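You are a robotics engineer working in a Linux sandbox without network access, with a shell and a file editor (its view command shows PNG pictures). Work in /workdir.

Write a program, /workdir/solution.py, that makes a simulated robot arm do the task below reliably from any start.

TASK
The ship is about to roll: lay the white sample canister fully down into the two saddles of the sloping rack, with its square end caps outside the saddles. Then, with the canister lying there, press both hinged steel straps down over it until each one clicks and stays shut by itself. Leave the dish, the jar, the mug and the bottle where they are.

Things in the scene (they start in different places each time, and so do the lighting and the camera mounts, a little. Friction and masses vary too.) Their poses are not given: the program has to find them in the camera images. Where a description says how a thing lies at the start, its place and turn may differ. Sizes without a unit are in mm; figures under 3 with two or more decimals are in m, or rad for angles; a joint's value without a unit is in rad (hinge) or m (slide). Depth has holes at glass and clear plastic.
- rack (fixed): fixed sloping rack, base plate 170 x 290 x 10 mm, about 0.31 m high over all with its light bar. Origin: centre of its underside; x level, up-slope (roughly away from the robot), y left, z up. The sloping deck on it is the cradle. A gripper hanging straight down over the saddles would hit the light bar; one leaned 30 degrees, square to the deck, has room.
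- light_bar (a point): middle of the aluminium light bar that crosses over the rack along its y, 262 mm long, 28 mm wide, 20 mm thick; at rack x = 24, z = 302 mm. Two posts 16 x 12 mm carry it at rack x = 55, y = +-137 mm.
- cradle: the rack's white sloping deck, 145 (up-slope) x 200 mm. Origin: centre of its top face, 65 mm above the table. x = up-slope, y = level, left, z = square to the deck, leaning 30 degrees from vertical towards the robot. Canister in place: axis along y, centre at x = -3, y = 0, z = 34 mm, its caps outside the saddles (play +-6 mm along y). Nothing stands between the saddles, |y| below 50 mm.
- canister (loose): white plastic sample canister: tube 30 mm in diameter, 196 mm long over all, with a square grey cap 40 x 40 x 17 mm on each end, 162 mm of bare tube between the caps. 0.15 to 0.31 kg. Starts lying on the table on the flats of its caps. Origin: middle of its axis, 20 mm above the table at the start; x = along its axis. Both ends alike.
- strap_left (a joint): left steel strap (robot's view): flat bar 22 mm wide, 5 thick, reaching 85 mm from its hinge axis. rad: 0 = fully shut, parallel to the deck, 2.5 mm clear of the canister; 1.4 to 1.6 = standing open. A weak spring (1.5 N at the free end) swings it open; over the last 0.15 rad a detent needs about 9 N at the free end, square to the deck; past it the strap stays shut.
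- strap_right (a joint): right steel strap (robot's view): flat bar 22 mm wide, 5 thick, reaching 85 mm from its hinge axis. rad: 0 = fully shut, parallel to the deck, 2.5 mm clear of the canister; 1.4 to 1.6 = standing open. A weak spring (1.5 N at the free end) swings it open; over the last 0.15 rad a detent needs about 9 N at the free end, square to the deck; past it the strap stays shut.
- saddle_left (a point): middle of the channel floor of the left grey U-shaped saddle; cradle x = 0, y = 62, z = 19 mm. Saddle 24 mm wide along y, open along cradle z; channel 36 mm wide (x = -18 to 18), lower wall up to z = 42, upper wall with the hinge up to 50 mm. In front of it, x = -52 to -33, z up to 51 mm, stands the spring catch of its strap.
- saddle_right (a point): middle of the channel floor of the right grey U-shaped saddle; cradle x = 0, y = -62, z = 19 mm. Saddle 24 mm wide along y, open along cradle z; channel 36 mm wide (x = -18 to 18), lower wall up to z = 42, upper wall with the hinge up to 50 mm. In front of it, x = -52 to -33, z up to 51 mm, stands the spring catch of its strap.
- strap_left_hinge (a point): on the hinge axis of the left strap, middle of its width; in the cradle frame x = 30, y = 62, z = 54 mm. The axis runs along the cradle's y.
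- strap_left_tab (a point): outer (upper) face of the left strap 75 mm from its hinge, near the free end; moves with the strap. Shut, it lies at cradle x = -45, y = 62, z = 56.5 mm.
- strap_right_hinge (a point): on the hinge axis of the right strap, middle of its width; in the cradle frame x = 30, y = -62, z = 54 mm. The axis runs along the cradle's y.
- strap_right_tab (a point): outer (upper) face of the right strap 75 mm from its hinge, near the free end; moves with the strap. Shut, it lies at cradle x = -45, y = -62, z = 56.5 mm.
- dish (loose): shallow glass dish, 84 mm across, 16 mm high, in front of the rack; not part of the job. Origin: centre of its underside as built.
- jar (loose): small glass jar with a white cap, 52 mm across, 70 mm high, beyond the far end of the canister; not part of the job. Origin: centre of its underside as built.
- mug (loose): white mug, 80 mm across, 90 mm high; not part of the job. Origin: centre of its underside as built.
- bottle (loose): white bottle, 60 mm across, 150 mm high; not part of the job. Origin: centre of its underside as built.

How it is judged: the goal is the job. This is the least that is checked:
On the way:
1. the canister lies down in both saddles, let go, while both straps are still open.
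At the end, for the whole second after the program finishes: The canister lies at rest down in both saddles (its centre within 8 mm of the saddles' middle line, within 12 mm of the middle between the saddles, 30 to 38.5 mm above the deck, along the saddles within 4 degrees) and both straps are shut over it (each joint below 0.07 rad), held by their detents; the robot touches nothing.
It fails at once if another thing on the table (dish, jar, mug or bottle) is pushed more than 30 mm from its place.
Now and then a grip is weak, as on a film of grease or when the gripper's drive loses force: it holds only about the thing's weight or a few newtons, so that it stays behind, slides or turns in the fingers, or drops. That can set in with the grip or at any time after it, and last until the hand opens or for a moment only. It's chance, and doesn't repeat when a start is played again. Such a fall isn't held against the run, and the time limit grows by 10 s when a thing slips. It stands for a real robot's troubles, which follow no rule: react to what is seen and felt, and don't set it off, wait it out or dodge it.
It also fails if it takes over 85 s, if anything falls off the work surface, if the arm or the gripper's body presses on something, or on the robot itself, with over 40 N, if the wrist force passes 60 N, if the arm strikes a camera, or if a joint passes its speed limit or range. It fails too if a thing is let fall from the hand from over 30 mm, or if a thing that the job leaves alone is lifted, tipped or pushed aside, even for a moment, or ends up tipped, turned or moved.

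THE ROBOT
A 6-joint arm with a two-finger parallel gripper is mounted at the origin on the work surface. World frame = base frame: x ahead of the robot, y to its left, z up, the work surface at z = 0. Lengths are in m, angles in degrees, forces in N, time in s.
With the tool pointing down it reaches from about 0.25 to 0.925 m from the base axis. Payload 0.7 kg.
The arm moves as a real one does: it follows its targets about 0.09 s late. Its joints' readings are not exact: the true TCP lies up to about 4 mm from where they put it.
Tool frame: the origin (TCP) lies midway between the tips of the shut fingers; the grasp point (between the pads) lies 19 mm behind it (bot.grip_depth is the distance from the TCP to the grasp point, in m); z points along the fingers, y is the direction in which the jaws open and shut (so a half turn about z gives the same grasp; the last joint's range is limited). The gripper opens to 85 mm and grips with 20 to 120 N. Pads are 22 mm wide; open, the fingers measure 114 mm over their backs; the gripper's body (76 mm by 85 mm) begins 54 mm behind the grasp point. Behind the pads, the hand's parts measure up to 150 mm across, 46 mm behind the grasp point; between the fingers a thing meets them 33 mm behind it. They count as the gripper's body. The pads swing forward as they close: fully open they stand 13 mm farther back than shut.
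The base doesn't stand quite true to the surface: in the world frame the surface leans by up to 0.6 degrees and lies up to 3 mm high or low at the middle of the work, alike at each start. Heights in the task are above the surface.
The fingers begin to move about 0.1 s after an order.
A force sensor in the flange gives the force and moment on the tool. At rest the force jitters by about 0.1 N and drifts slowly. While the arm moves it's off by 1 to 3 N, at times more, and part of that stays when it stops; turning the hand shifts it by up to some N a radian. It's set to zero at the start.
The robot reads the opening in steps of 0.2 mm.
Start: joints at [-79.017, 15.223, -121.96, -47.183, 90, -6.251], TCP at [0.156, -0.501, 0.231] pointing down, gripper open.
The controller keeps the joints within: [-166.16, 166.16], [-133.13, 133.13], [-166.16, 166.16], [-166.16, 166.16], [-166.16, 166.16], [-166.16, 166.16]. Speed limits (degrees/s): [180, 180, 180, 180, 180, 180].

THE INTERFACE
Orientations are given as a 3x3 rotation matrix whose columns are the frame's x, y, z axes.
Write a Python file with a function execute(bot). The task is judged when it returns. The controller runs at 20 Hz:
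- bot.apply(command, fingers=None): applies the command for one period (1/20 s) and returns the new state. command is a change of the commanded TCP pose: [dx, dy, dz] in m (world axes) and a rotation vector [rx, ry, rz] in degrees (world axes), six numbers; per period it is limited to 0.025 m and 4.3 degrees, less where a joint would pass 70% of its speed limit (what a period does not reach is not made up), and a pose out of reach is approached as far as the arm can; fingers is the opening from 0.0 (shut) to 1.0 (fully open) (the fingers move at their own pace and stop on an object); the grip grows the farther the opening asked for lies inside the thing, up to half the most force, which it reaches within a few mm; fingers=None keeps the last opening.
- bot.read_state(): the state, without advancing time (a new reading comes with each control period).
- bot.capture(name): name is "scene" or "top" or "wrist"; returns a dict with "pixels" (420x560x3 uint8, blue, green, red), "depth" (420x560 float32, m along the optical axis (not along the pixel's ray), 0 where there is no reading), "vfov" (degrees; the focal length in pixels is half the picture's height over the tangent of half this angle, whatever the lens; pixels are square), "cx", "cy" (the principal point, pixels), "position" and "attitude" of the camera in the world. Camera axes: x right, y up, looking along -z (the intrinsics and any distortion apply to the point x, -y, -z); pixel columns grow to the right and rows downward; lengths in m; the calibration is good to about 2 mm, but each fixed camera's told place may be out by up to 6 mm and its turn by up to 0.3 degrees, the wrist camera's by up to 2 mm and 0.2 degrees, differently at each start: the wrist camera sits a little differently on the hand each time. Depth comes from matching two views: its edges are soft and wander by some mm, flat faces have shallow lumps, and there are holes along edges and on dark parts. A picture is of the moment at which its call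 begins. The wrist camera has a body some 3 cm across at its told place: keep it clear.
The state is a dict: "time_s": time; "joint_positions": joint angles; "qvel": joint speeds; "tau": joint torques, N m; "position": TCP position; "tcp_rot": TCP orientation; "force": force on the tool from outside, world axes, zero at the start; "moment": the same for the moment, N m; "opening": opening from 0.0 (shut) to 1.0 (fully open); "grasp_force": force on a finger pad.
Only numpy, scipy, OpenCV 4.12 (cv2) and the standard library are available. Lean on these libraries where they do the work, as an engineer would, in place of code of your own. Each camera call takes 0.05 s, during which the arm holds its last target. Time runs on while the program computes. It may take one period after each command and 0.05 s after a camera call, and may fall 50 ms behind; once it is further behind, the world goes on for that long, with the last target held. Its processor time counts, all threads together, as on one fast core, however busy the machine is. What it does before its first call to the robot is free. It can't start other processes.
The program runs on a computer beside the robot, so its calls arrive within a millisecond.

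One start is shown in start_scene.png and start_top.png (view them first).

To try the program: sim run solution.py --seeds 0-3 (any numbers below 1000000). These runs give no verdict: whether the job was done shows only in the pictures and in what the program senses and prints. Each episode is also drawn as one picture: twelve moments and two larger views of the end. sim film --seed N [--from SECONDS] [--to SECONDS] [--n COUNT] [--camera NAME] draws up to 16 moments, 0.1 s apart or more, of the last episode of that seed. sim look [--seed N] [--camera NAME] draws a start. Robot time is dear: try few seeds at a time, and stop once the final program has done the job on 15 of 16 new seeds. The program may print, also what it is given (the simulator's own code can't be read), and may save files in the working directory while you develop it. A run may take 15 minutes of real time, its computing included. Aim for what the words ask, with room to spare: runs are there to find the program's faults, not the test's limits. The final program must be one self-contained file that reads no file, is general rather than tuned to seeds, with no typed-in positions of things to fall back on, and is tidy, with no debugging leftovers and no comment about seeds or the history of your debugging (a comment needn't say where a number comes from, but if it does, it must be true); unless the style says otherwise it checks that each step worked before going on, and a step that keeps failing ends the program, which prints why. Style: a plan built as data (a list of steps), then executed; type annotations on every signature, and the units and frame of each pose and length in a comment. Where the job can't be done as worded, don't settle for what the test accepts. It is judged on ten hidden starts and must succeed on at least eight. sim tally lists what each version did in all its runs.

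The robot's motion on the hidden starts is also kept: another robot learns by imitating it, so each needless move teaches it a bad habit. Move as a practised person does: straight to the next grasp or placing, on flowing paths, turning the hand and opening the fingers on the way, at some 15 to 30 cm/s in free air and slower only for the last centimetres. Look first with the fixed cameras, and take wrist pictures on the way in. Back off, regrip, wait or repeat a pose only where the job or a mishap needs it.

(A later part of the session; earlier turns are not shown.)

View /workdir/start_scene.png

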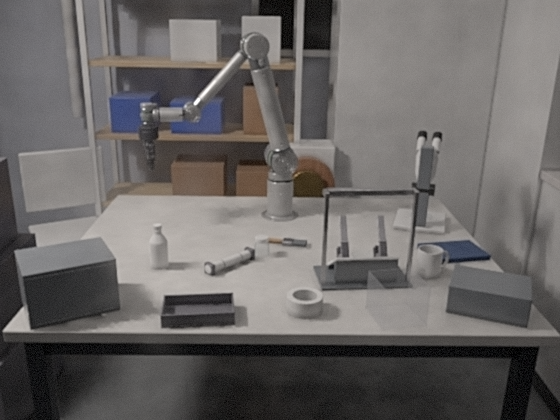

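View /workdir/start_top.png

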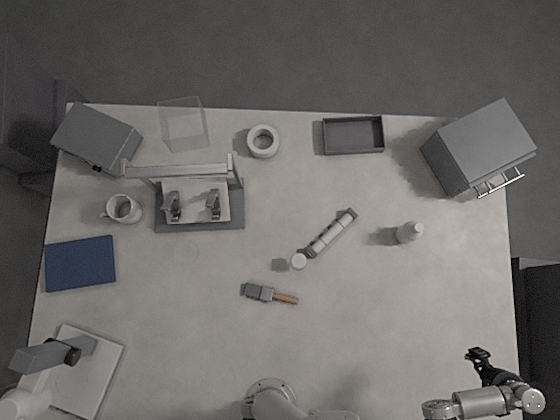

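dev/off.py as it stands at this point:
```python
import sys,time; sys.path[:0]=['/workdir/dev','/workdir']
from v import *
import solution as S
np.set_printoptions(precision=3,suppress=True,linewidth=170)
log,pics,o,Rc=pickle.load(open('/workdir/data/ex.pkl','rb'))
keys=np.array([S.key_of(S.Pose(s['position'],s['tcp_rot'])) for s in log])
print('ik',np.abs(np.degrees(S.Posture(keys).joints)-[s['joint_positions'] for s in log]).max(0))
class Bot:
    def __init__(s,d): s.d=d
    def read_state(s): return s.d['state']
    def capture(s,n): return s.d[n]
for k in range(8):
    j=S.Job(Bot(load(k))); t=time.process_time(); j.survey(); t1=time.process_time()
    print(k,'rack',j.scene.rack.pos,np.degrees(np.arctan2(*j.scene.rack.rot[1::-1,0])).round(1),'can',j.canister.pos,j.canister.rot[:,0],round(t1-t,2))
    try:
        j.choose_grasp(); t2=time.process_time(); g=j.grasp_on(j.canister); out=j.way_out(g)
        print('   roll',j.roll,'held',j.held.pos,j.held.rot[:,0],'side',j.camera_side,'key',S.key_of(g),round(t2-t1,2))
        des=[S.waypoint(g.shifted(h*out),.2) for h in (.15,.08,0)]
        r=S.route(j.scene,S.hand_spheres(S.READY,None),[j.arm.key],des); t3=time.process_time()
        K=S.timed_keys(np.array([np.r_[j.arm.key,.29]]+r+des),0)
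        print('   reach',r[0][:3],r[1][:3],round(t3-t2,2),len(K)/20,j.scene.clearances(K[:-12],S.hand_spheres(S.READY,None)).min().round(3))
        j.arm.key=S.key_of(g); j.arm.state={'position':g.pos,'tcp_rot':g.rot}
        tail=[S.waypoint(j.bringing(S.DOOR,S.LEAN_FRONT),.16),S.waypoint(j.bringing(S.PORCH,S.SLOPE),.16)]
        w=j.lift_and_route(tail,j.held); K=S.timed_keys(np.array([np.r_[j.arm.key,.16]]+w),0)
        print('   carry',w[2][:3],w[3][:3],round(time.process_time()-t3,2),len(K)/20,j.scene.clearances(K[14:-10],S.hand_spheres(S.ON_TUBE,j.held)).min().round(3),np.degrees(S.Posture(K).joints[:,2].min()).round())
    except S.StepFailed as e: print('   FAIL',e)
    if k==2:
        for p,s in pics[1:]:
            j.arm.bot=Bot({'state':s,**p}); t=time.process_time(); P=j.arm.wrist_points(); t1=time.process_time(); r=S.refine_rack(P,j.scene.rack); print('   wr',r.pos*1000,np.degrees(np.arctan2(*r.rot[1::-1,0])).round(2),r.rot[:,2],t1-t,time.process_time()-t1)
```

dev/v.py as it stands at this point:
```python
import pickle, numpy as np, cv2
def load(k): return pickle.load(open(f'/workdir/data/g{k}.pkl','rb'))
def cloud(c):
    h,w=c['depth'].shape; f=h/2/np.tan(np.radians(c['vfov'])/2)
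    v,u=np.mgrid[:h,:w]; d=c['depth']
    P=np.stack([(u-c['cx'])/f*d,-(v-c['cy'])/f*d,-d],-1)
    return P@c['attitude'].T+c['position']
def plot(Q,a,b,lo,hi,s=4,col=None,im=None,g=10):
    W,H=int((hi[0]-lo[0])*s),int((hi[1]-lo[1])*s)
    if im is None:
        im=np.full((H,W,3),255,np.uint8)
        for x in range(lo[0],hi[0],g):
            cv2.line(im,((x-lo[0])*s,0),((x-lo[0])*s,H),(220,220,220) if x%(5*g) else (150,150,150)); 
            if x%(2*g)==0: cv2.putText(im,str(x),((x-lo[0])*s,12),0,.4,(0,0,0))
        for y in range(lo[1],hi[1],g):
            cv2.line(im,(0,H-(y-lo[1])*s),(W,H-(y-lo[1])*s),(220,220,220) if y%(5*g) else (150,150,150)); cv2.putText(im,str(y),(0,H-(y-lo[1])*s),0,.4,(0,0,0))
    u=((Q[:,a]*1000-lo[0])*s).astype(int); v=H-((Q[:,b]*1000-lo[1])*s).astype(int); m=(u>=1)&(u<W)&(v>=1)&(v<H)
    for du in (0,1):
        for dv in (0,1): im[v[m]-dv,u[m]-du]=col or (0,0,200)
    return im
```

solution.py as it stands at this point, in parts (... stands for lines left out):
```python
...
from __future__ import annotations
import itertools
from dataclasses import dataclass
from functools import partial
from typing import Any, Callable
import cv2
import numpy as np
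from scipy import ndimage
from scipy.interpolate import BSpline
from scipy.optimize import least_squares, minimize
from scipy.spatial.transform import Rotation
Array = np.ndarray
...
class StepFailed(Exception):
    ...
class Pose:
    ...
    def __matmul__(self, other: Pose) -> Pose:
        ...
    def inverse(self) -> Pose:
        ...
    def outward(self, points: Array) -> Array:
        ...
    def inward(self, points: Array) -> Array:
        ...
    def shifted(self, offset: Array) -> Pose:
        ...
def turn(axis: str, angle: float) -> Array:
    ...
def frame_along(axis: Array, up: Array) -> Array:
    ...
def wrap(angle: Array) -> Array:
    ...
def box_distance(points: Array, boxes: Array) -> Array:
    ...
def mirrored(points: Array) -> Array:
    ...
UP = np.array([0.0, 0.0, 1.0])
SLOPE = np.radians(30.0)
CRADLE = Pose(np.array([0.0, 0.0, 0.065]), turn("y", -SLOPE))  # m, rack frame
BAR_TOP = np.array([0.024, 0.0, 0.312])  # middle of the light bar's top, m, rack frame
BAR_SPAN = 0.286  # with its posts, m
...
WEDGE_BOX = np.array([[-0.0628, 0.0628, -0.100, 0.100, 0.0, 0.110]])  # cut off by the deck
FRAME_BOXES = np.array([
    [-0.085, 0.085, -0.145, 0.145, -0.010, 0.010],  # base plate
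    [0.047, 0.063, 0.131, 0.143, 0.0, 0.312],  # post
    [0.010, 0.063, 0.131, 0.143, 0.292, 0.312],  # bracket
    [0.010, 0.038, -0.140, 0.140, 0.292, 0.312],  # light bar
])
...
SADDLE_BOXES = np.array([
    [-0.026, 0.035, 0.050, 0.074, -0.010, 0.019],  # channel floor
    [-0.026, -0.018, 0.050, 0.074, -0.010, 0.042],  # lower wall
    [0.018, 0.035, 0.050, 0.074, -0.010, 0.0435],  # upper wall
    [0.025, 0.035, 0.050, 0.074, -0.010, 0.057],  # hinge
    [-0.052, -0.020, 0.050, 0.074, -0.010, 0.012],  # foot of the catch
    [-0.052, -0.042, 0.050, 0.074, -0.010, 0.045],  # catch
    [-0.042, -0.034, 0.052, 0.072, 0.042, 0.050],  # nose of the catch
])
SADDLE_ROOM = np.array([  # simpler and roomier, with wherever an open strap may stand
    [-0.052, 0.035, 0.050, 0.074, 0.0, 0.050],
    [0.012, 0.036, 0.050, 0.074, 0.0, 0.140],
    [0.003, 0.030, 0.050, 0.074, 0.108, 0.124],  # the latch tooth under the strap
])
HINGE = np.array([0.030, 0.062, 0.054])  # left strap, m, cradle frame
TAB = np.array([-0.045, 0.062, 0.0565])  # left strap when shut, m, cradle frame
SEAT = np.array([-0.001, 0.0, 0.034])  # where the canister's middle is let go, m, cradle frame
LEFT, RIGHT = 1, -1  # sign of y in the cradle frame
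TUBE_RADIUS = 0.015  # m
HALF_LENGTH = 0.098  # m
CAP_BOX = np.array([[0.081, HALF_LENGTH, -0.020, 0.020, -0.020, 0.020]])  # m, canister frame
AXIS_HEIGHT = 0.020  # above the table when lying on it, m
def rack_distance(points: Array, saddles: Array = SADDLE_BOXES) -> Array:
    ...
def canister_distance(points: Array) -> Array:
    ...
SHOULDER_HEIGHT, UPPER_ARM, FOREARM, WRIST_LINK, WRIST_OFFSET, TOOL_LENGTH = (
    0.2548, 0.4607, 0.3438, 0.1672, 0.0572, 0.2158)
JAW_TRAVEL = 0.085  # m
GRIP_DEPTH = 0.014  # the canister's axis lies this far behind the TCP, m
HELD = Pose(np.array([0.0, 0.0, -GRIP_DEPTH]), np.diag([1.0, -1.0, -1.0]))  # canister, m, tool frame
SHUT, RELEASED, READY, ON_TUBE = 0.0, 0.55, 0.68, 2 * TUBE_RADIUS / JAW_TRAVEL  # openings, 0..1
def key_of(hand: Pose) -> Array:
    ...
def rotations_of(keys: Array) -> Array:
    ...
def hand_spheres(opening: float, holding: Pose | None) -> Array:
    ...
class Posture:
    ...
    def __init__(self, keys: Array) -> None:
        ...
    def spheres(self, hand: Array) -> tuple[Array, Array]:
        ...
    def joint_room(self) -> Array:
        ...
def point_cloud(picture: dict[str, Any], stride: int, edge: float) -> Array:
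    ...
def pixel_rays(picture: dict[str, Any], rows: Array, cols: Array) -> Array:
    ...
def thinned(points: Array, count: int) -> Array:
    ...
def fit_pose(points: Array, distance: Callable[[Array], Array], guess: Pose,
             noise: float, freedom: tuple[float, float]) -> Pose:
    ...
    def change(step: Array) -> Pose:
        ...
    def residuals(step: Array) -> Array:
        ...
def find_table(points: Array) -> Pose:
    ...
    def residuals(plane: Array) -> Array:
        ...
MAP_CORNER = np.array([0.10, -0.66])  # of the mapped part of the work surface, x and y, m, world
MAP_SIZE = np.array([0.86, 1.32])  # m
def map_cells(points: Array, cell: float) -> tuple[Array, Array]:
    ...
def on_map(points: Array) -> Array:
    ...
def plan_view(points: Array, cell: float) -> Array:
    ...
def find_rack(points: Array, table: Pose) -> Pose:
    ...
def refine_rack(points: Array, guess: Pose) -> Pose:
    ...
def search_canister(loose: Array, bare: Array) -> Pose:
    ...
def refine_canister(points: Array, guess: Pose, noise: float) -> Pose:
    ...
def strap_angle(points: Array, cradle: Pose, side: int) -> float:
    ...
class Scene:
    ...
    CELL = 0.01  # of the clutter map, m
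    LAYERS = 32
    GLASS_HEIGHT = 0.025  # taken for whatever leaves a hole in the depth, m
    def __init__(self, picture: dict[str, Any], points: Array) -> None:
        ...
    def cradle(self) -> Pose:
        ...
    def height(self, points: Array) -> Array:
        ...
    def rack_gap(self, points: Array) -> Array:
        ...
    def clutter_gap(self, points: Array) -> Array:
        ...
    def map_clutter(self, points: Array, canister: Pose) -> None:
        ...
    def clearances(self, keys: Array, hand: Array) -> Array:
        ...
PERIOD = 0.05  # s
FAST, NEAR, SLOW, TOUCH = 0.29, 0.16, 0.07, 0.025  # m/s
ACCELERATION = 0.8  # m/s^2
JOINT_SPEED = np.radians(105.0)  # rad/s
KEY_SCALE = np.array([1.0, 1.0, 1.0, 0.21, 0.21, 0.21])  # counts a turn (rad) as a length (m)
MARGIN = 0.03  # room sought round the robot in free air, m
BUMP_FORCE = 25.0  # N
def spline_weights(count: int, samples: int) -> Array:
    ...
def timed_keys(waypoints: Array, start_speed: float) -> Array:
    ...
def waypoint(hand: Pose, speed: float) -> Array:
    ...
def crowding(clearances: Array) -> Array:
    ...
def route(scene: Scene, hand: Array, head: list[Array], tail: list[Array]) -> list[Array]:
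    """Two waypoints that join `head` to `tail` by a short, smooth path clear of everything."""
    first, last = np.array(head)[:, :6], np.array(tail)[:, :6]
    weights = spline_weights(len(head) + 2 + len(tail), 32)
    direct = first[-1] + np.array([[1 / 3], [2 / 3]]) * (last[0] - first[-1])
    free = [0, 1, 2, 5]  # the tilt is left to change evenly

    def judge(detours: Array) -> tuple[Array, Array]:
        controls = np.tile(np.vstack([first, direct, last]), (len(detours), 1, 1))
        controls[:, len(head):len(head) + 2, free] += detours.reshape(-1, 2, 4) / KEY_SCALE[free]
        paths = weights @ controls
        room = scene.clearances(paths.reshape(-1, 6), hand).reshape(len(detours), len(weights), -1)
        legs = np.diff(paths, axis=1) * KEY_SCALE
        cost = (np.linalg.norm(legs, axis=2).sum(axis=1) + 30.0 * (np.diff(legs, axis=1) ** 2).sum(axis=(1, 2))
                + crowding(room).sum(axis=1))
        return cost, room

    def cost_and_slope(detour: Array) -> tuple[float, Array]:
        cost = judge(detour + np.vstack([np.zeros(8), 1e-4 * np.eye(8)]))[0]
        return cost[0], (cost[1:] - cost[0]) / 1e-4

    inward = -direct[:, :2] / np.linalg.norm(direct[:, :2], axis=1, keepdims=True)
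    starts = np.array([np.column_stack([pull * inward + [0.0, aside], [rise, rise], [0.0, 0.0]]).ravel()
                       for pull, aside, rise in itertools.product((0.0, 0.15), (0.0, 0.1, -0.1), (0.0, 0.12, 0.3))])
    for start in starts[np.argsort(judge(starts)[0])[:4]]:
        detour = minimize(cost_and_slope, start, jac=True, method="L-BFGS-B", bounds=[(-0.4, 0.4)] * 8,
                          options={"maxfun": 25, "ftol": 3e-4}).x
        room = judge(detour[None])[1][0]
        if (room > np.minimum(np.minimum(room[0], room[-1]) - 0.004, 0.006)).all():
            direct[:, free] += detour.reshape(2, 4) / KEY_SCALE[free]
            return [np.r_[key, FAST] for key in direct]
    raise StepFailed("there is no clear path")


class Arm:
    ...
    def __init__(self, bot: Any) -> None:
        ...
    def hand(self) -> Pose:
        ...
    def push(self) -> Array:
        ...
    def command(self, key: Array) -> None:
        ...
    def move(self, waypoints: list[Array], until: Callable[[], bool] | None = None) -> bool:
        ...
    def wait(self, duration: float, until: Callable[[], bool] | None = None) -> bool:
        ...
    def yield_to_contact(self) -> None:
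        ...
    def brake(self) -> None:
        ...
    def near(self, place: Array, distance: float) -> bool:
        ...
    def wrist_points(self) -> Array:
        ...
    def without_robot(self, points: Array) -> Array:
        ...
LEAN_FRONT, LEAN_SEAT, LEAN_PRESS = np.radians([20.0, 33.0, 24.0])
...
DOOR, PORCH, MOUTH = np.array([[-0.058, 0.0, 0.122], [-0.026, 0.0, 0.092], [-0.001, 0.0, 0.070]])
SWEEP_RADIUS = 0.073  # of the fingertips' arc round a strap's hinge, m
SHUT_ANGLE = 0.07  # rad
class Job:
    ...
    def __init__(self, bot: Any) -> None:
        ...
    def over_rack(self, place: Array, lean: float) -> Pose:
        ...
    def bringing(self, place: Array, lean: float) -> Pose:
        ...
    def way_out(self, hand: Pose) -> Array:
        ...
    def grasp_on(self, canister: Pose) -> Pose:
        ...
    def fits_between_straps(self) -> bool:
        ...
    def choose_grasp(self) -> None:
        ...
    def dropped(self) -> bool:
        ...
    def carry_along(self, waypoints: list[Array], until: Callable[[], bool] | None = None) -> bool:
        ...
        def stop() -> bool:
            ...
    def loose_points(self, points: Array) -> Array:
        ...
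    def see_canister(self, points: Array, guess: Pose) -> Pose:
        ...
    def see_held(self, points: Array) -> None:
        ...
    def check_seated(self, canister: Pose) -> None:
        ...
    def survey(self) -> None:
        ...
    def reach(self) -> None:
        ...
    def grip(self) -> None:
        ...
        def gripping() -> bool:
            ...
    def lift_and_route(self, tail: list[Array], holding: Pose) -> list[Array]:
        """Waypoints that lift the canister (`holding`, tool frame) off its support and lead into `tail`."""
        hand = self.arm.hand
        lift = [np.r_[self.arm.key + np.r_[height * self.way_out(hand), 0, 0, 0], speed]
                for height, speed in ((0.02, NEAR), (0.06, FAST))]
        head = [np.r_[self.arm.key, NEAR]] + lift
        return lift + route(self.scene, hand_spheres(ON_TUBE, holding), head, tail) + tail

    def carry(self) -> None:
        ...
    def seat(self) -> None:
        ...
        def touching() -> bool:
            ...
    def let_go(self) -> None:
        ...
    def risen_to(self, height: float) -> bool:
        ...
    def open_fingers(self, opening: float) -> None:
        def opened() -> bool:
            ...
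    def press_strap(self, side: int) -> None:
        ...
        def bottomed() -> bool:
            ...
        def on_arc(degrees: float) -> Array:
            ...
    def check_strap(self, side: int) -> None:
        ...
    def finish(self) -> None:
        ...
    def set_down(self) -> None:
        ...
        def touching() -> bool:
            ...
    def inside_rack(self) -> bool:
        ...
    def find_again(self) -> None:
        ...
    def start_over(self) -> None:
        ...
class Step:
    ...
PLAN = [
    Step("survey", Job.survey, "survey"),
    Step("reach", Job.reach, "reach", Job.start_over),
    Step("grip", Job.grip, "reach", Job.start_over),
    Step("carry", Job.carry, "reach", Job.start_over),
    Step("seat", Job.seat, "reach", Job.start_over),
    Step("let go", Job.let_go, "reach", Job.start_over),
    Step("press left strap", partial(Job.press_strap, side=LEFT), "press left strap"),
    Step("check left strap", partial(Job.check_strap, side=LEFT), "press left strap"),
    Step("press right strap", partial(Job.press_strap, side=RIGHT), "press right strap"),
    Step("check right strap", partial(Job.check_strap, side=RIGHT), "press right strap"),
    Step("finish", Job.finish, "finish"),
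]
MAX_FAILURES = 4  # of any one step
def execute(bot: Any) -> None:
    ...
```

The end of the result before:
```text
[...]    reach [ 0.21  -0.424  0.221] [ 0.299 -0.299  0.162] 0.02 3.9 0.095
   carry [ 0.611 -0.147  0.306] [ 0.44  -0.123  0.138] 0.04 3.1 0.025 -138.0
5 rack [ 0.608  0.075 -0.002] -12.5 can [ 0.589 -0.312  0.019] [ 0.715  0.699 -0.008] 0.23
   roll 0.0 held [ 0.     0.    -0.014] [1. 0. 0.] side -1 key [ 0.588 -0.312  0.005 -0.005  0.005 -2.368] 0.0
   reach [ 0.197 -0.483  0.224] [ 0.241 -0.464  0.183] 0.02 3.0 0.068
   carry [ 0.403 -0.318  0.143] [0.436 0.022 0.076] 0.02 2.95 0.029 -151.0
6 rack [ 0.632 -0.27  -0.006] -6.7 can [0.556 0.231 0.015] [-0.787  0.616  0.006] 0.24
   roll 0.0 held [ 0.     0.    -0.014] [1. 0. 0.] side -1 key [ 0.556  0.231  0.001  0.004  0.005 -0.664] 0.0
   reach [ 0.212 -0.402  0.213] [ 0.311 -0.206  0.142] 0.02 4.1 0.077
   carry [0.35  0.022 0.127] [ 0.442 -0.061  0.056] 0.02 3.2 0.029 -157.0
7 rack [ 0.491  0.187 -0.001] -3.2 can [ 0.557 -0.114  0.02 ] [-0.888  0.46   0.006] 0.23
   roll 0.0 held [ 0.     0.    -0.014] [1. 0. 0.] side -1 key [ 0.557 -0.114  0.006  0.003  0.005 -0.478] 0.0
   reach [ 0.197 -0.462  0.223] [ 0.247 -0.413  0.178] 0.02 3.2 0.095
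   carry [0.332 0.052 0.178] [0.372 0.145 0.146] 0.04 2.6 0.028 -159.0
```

```bash
cd /workdir; python3 - <<'E'
s=open('solution.py').read()
old=s[s.index("        legs = np.diff(paths, axis=1) * KEY_SCALE"):s.index("        return cost, room")]
new='''        legs = np.diff(paths, axis=1) * KEY_SCALE
        lengths = np.linalg.norm(legs, axis=2) + 1e-6
        spans = (lengths[:, 1:] + lengths[:, :-1]) / 2
        bending = (np.diff(legs / lengths[..., None], axis=1) ** 2).sum(axis=2) / spans
        cost = lengths.sum(axis=1) + 0.002 * bending.sum(axis=1) + (crowding(room[:, 1:-1]) * spans / 0.02).sum(axis=1)
'''
s=s.replace(old,new).replace("len(head) + 2 + len(tail), 32)","len(head) + 2 + len(tail), 56)").replace('"maxfun": 25, "ftol": 3e-4','"maxfun": 40, "ftol": 1e-4')
open('solution.py','w').write(s)
s=open('dev/off.py').read()
s=s.replace("        j.arm.key=S.key_of(g)","        K1=K; j.arm.key=S.key_of(g)").replace("    except S.StepFailed","""        c=j.arm.bot.d['top']; P=cloud(c)[c['depth']>0]; P=P[(P[:,2]>.015)&(P[:,0]>.35)&(abs(P[:,1])<.5)&(P[:,0]<.8)]; A=B=None
        for Q,cl in ((P,(170,170,170)),(K1,(255,0,0)),(K,(0,0,255))):
            A=plot(Q[:,:3]*[1,-1,1],1,0,(-400,100),(550,800),1,cl,A,50); B=plot(Q[:,:3]*[1,-1,1],1,2,(-400,0),(550,400),1,cl,B,50)
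        ims.append(np.vstack([A,B]))
    except S.StepFailed""").replace("for k in range(8):","ims=[]\nfor k in range(8):")
s+="cv2.imwrite('/workdir/pics/a.png',cv2.resize(np.vstack([np.hstack(ims[:4]),np.hstack(ims[4:])]),None,fx=.52,fy=.52,interpolation=cv2.INTER_AREA))\n"
open('dev/off.py','w').write(s)
E
sed -i 's/for du in (0,1):/for du in ((0,1) if len(Q)>300 else range(6)):/; s/for dv in (0,1):/for dv in ((0,1) if len(Q)>300 else range(6)):/' dev/v.py
OMP_NUM_THREADS=1 OPENBLAS_NUM_THREADS=1 python3 dev/off.py | grep -E "reach|carry|FAIL"
```

View /workdir/pics/a.png

```text
   reach [ 0.221 -0.419  0.221] [0.379 0.125 0.156] 0.07 4.1 0.009
   carry [0.733 0.214 0.198] [0.305 0.152 0.049] 0.08 3.4 0.026 -159.0
   reach [ 0.298 -0.437  0.21 ] [ 0.177 -0.492  0.229] 0.08 2.95 0.076
   carry [ 0.691 -0.211  0.111] [0.44  0.046 0.098] 0.13 3.05 0.029 -141.0
   reach [ 0.302 -0.376  0.205] [ 0.189 -0.476  0.223] 0.09 3.25 0.096
   carry [0.402 0.072 0.126] [0.361 0.165 0.11 ] 0.08 2.65 0.029 -155.0
   reach [ 0.255 -0.352  0.202] [ 0.242 -0.305  0.158] 0.06 3.85 0.028
   carry [ 0.411 -0.124  0.087] [ 0.407 -0.193  0.086] 0.08 2.6 0.029 -149.0
   reach [ 0.293 -0.292  0.204] [ 0.195 -0.419  0.216] 0.05 4.0 0.094
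   carry [0.646 0.005 0.117] [ 0.458 -0.109  0.102] 0.1 2.7 0.028 -138.0
   reach [ 0.295 -0.44   0.207] [ 0.173 -0.494  0.228] 0.07 3.0 0.07
   carry [ 0.473 -0.288  0.106] [0.422 0.01  0.086] 0.08 2.75 0.029 -150.0
   reach [ 0.285 -0.258  0.196] [ 0.224 -0.322  0.212] 0.04 4.2 0.086
   carry [0.432 0.098 0.088] [ 0.47  -0.127  0.065] 0.04 2.95 0.03 -148.0
   reach [ 0.288 -0.375  0.204] [ 0.172 -0.486  0.226] 0.14 3.2 0.099
   carry [0.353 0.069 0.164] [0.363 0.147 0.135] 0.11 2.55 0.028 -159.0
```

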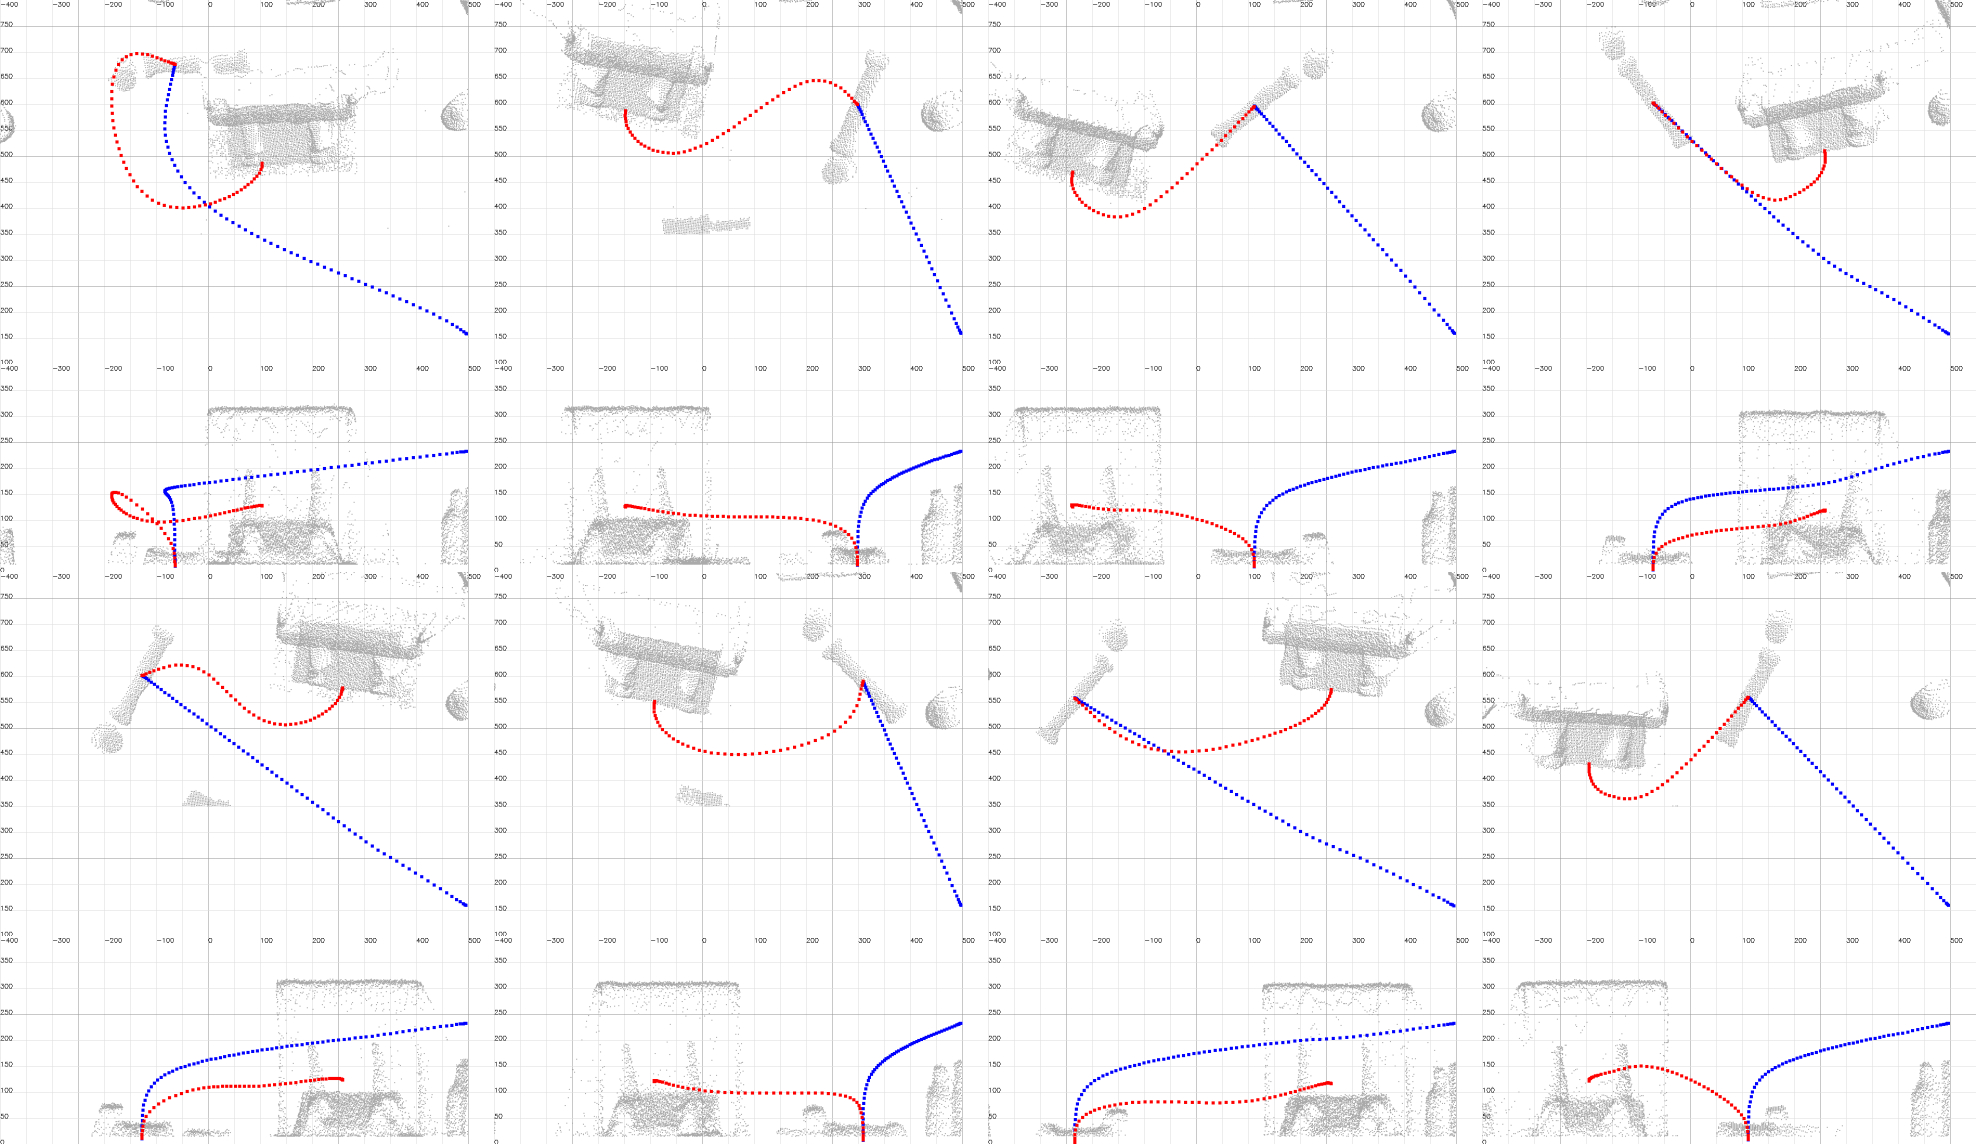

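```bash
cd /workdir; python3 - <<'E'
s=open('solution.py').read()
s=s.replace("""        cost = lengths.sum(axis=1) + 0.002 * bending.sum(axis=1) + (crowding(room[:, 1:-1]) * spans / 0.02).sum(axis=1)
""","""        cost = (lengths.sum(axis=1) + 0.002 * bending.sum(axis=1) + 0.6 * (detours ** 2).sum(axis=1)
                + (crowding(room[:, 1:-1]) * spans / 0.02).sum(axis=1))
""")
s=s.replace("""        lift = [np.r_[self.arm.key + np.r_[height * self.way_out(hand), 0, 0, 0], speed]
                for height, speed in ((0.02, NEAR), (0.06, FAST))]""","""        rise = (0.05 if self.inside_rack() else 0.12) * self.way_out(hand)
        lift = [np.r_[self.arm.key + np.r_[share * rise, 0, 0, 0], speed] for share, speed in ((0.4, NEAR), (1.0, FAST))]""")
open('solution.py','w').write(s)
E
cat > dev/trace.py <<'E'
import sys, pickle, os, numpy as np, dataclasses
sys.path.insert(0,'/workdir')
import solution as S
np.set_printoptions(precision=1,suppress=True,linewidth=170)
class Spy:
    def __init__(s,b): s.b=b; s.log=[]; s.pics=[]; s.step=''; s.job=None
    def read_state(s): return s.b.read_state()
    def apply(s,c,f=None):
        st=s.b.apply(c,f); s.log.append(dict(st,cmd=np.array(c),f=f,step=s.step,key=s.job.arm.key.copy())); return st
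    def capture(s,n):
        st=s.b.read_state(); p=s.b.capture(n); s.pics.append((n,s.step,st,p)); return p
def execute(bot):
    spy=Spy(bot); notes=[]
    def wrap(name,fn):
        def run(job):
            spy.job=job; spy.step=name
            try: fn(job)
            finally:
                if hasattr(job,'canister'): notes.append((name,job.arm.state['time_s'],job.scene.rack,job.canister,job.held,job.arm.hand))
        return run
    S.PLAN[:]=[dataclasses.replace(p,action=wrap(p.name,p.action),recovery=p.recovery and wrap('recover',p.recovery)) for p in S.PLAN]
    sa=S.strap_angle; angles=[]
    def ang(*a): r=sa(*a); angles.append(round(r,3)); return r
    S.strap_angle=ang
    try: S.execute(spy)
    finally:
        name=f'/workdir/data/t{os.urandom(2).hex()}.pkl'; pickle.dump((spy.log,spy.pics,notes),open(name,'wb')); print(name,'straps',angles)
        for n,t,rack,can,held,hand in notes:
            if n in('survey','carry'): print(n,t,'rack',rack.pos*1000,'can',can.pos*1000)
            if n in('carry','seat'): print(n,t,'held',held.pos*1000,np.degrees(held.rot[1:,0]),'at',(rack@S.CRADLE).inward((hand@held).pos)*1000)
            if n=='let go': print(n,t,'at',(rack@S.CRADLE).inward(can.pos)*1000)
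E
cat > dev/show.py <<'E'
import sys; sys.path[:0]=['/workdir/dev','/workdir']
from v import *
import solution as S
np.set_printoptions(precision=1,suppress=True,linewidth=170)
log,pics,notes=pickle.load(open(f'/workdir/data/{sys.argv[1]}.pkl','rb'))
a,b,st=float(sys.argv[2]),float(sys.argv[3]),int(sys.argv[4])
C=notes[-1][2]@S.CRADLE
for s in log[::st]:
    if a<=s['time_s']<=b: print(f"{s['time_s']:.2f} {s['step'][:11]:11s}",C.inward(s['position'])*1000,'cmd',C.inward(s['key'][:3])*1000,'v',round(np.linalg.norm(s['cmd'][:3])*2000),'F',s['force']@C.rot,'op %.2f gf %.0f'%(s['opening'],s['grasp_force']))
ims=[p['pixels'] for n,_,_,p in pics]
while len(ims)%3: ims.append(ims[0]*0)
cv2.imwrite('/workdir/pics/a.png',np.vstack([np.hstack(ims[i:i+3]) for i in range(0,len(ims),3)]))
E
OMP_NUM_THREADS=1 OPENBLAS_NUM_THREADS=1 python3 dev/off.py | grep -E "reach|carry|FAIL"; sim run dev/trace.py --seeds 0
```

```text
   reach [ 0.313 -0.317  0.215] [0.446 0.109 0.217] 0.06 4.05 0.007
   carry [0.618 0.118 0.471] [ 0.321 -0.088  0.185] 0.42 3.8 0.016 -159.0
   reach [ 0.303 -0.435  0.211] [ 0.389 -0.396  0.199] 0.03 2.9 0.077
   carry [ 0.608 -0.129  0.148] [0.463 0.057 0.107] 0.08 3.15 0.028 -140.0
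   reach [ 0.302 -0.372  0.209] [ 0.398 -0.288  0.196] 0.03 3.15 0.099
   carry [0.415 0.061 0.141] [0.364 0.171 0.117] 0.07 2.8 0.029 -153.0
   reach [ 0.295 -0.308  0.199] [ 0.382 -0.13   0.161] 0.07 3.8 0.028
   carry [ 0.436 -0.117  0.127] [ 0.414 -0.2    0.11 ] 0.08 2.75 0.029 -145.0
   reach [ 0.303 -0.293  0.206] [ 0.42  -0.13   0.192] 0.02 3.85 0.095
   carry [ 0.559 -0.039  0.126] [ 0.486 -0.137  0.096] 0.07 2.8 0.028 -137.0
   reach [ 0.3   -0.438  0.208] [ 0.386 -0.4    0.195] 0.02 2.9 0.074
   carry [ 0.478 -0.169  0.133] [0.438 0.015 0.092] 0.08 2.8 0.028 -148.0
   reach [ 0.289 -0.257  0.204] [ 0.398 -0.06   0.186] 0.02 4.05 0.1
   carry [0.48  0.039 0.127] [ 0.475 -0.125  0.088] 0.04 3.1 0.028 -143.0
   reach [ 0.29  -0.372  0.209] [ 0.377 -0.289  0.195] 0.03 3.1 0.096
   carry [0.392 0.037 0.156] [0.355 0.125 0.158] 0.12 2.75 0.028 -159.0
seed 0: ran (14.88 s, 0.28 s of it while the program computed)
  peaks (forces smoothed over 0.04 s; joint_speed as a share of its limit): {'wrist_N': 21.73, 'joint_speed': 0.39}
  printed:
    13.6 s: the canister is seated and both straps are shut.
    /workdir/data/tfc07.pkl straps [-0.017, 0.0]
    survey 0.0 rack [524.2 219.5   2.9] can [ 593.3 -114.9   22.5]
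    carry 6.2833 rack [517.8 221.    2.1] can [ 587.9 -111.5   21.2]
    carry 6.2833 held [  0.1   0.8 -12.8] [-0.   0.3] at [-51.8 -17.  113.4]
    seat 7.4333 held [ -1.6   0.9 -13. ] [-0.1  0.3] at [-0.4  1.5 33.8]
    let go 8.1333 at [-3.3  0.3 33.7]
seed 0 drawn, picture: /workdir/pics/film_10_0.png
1 run
```

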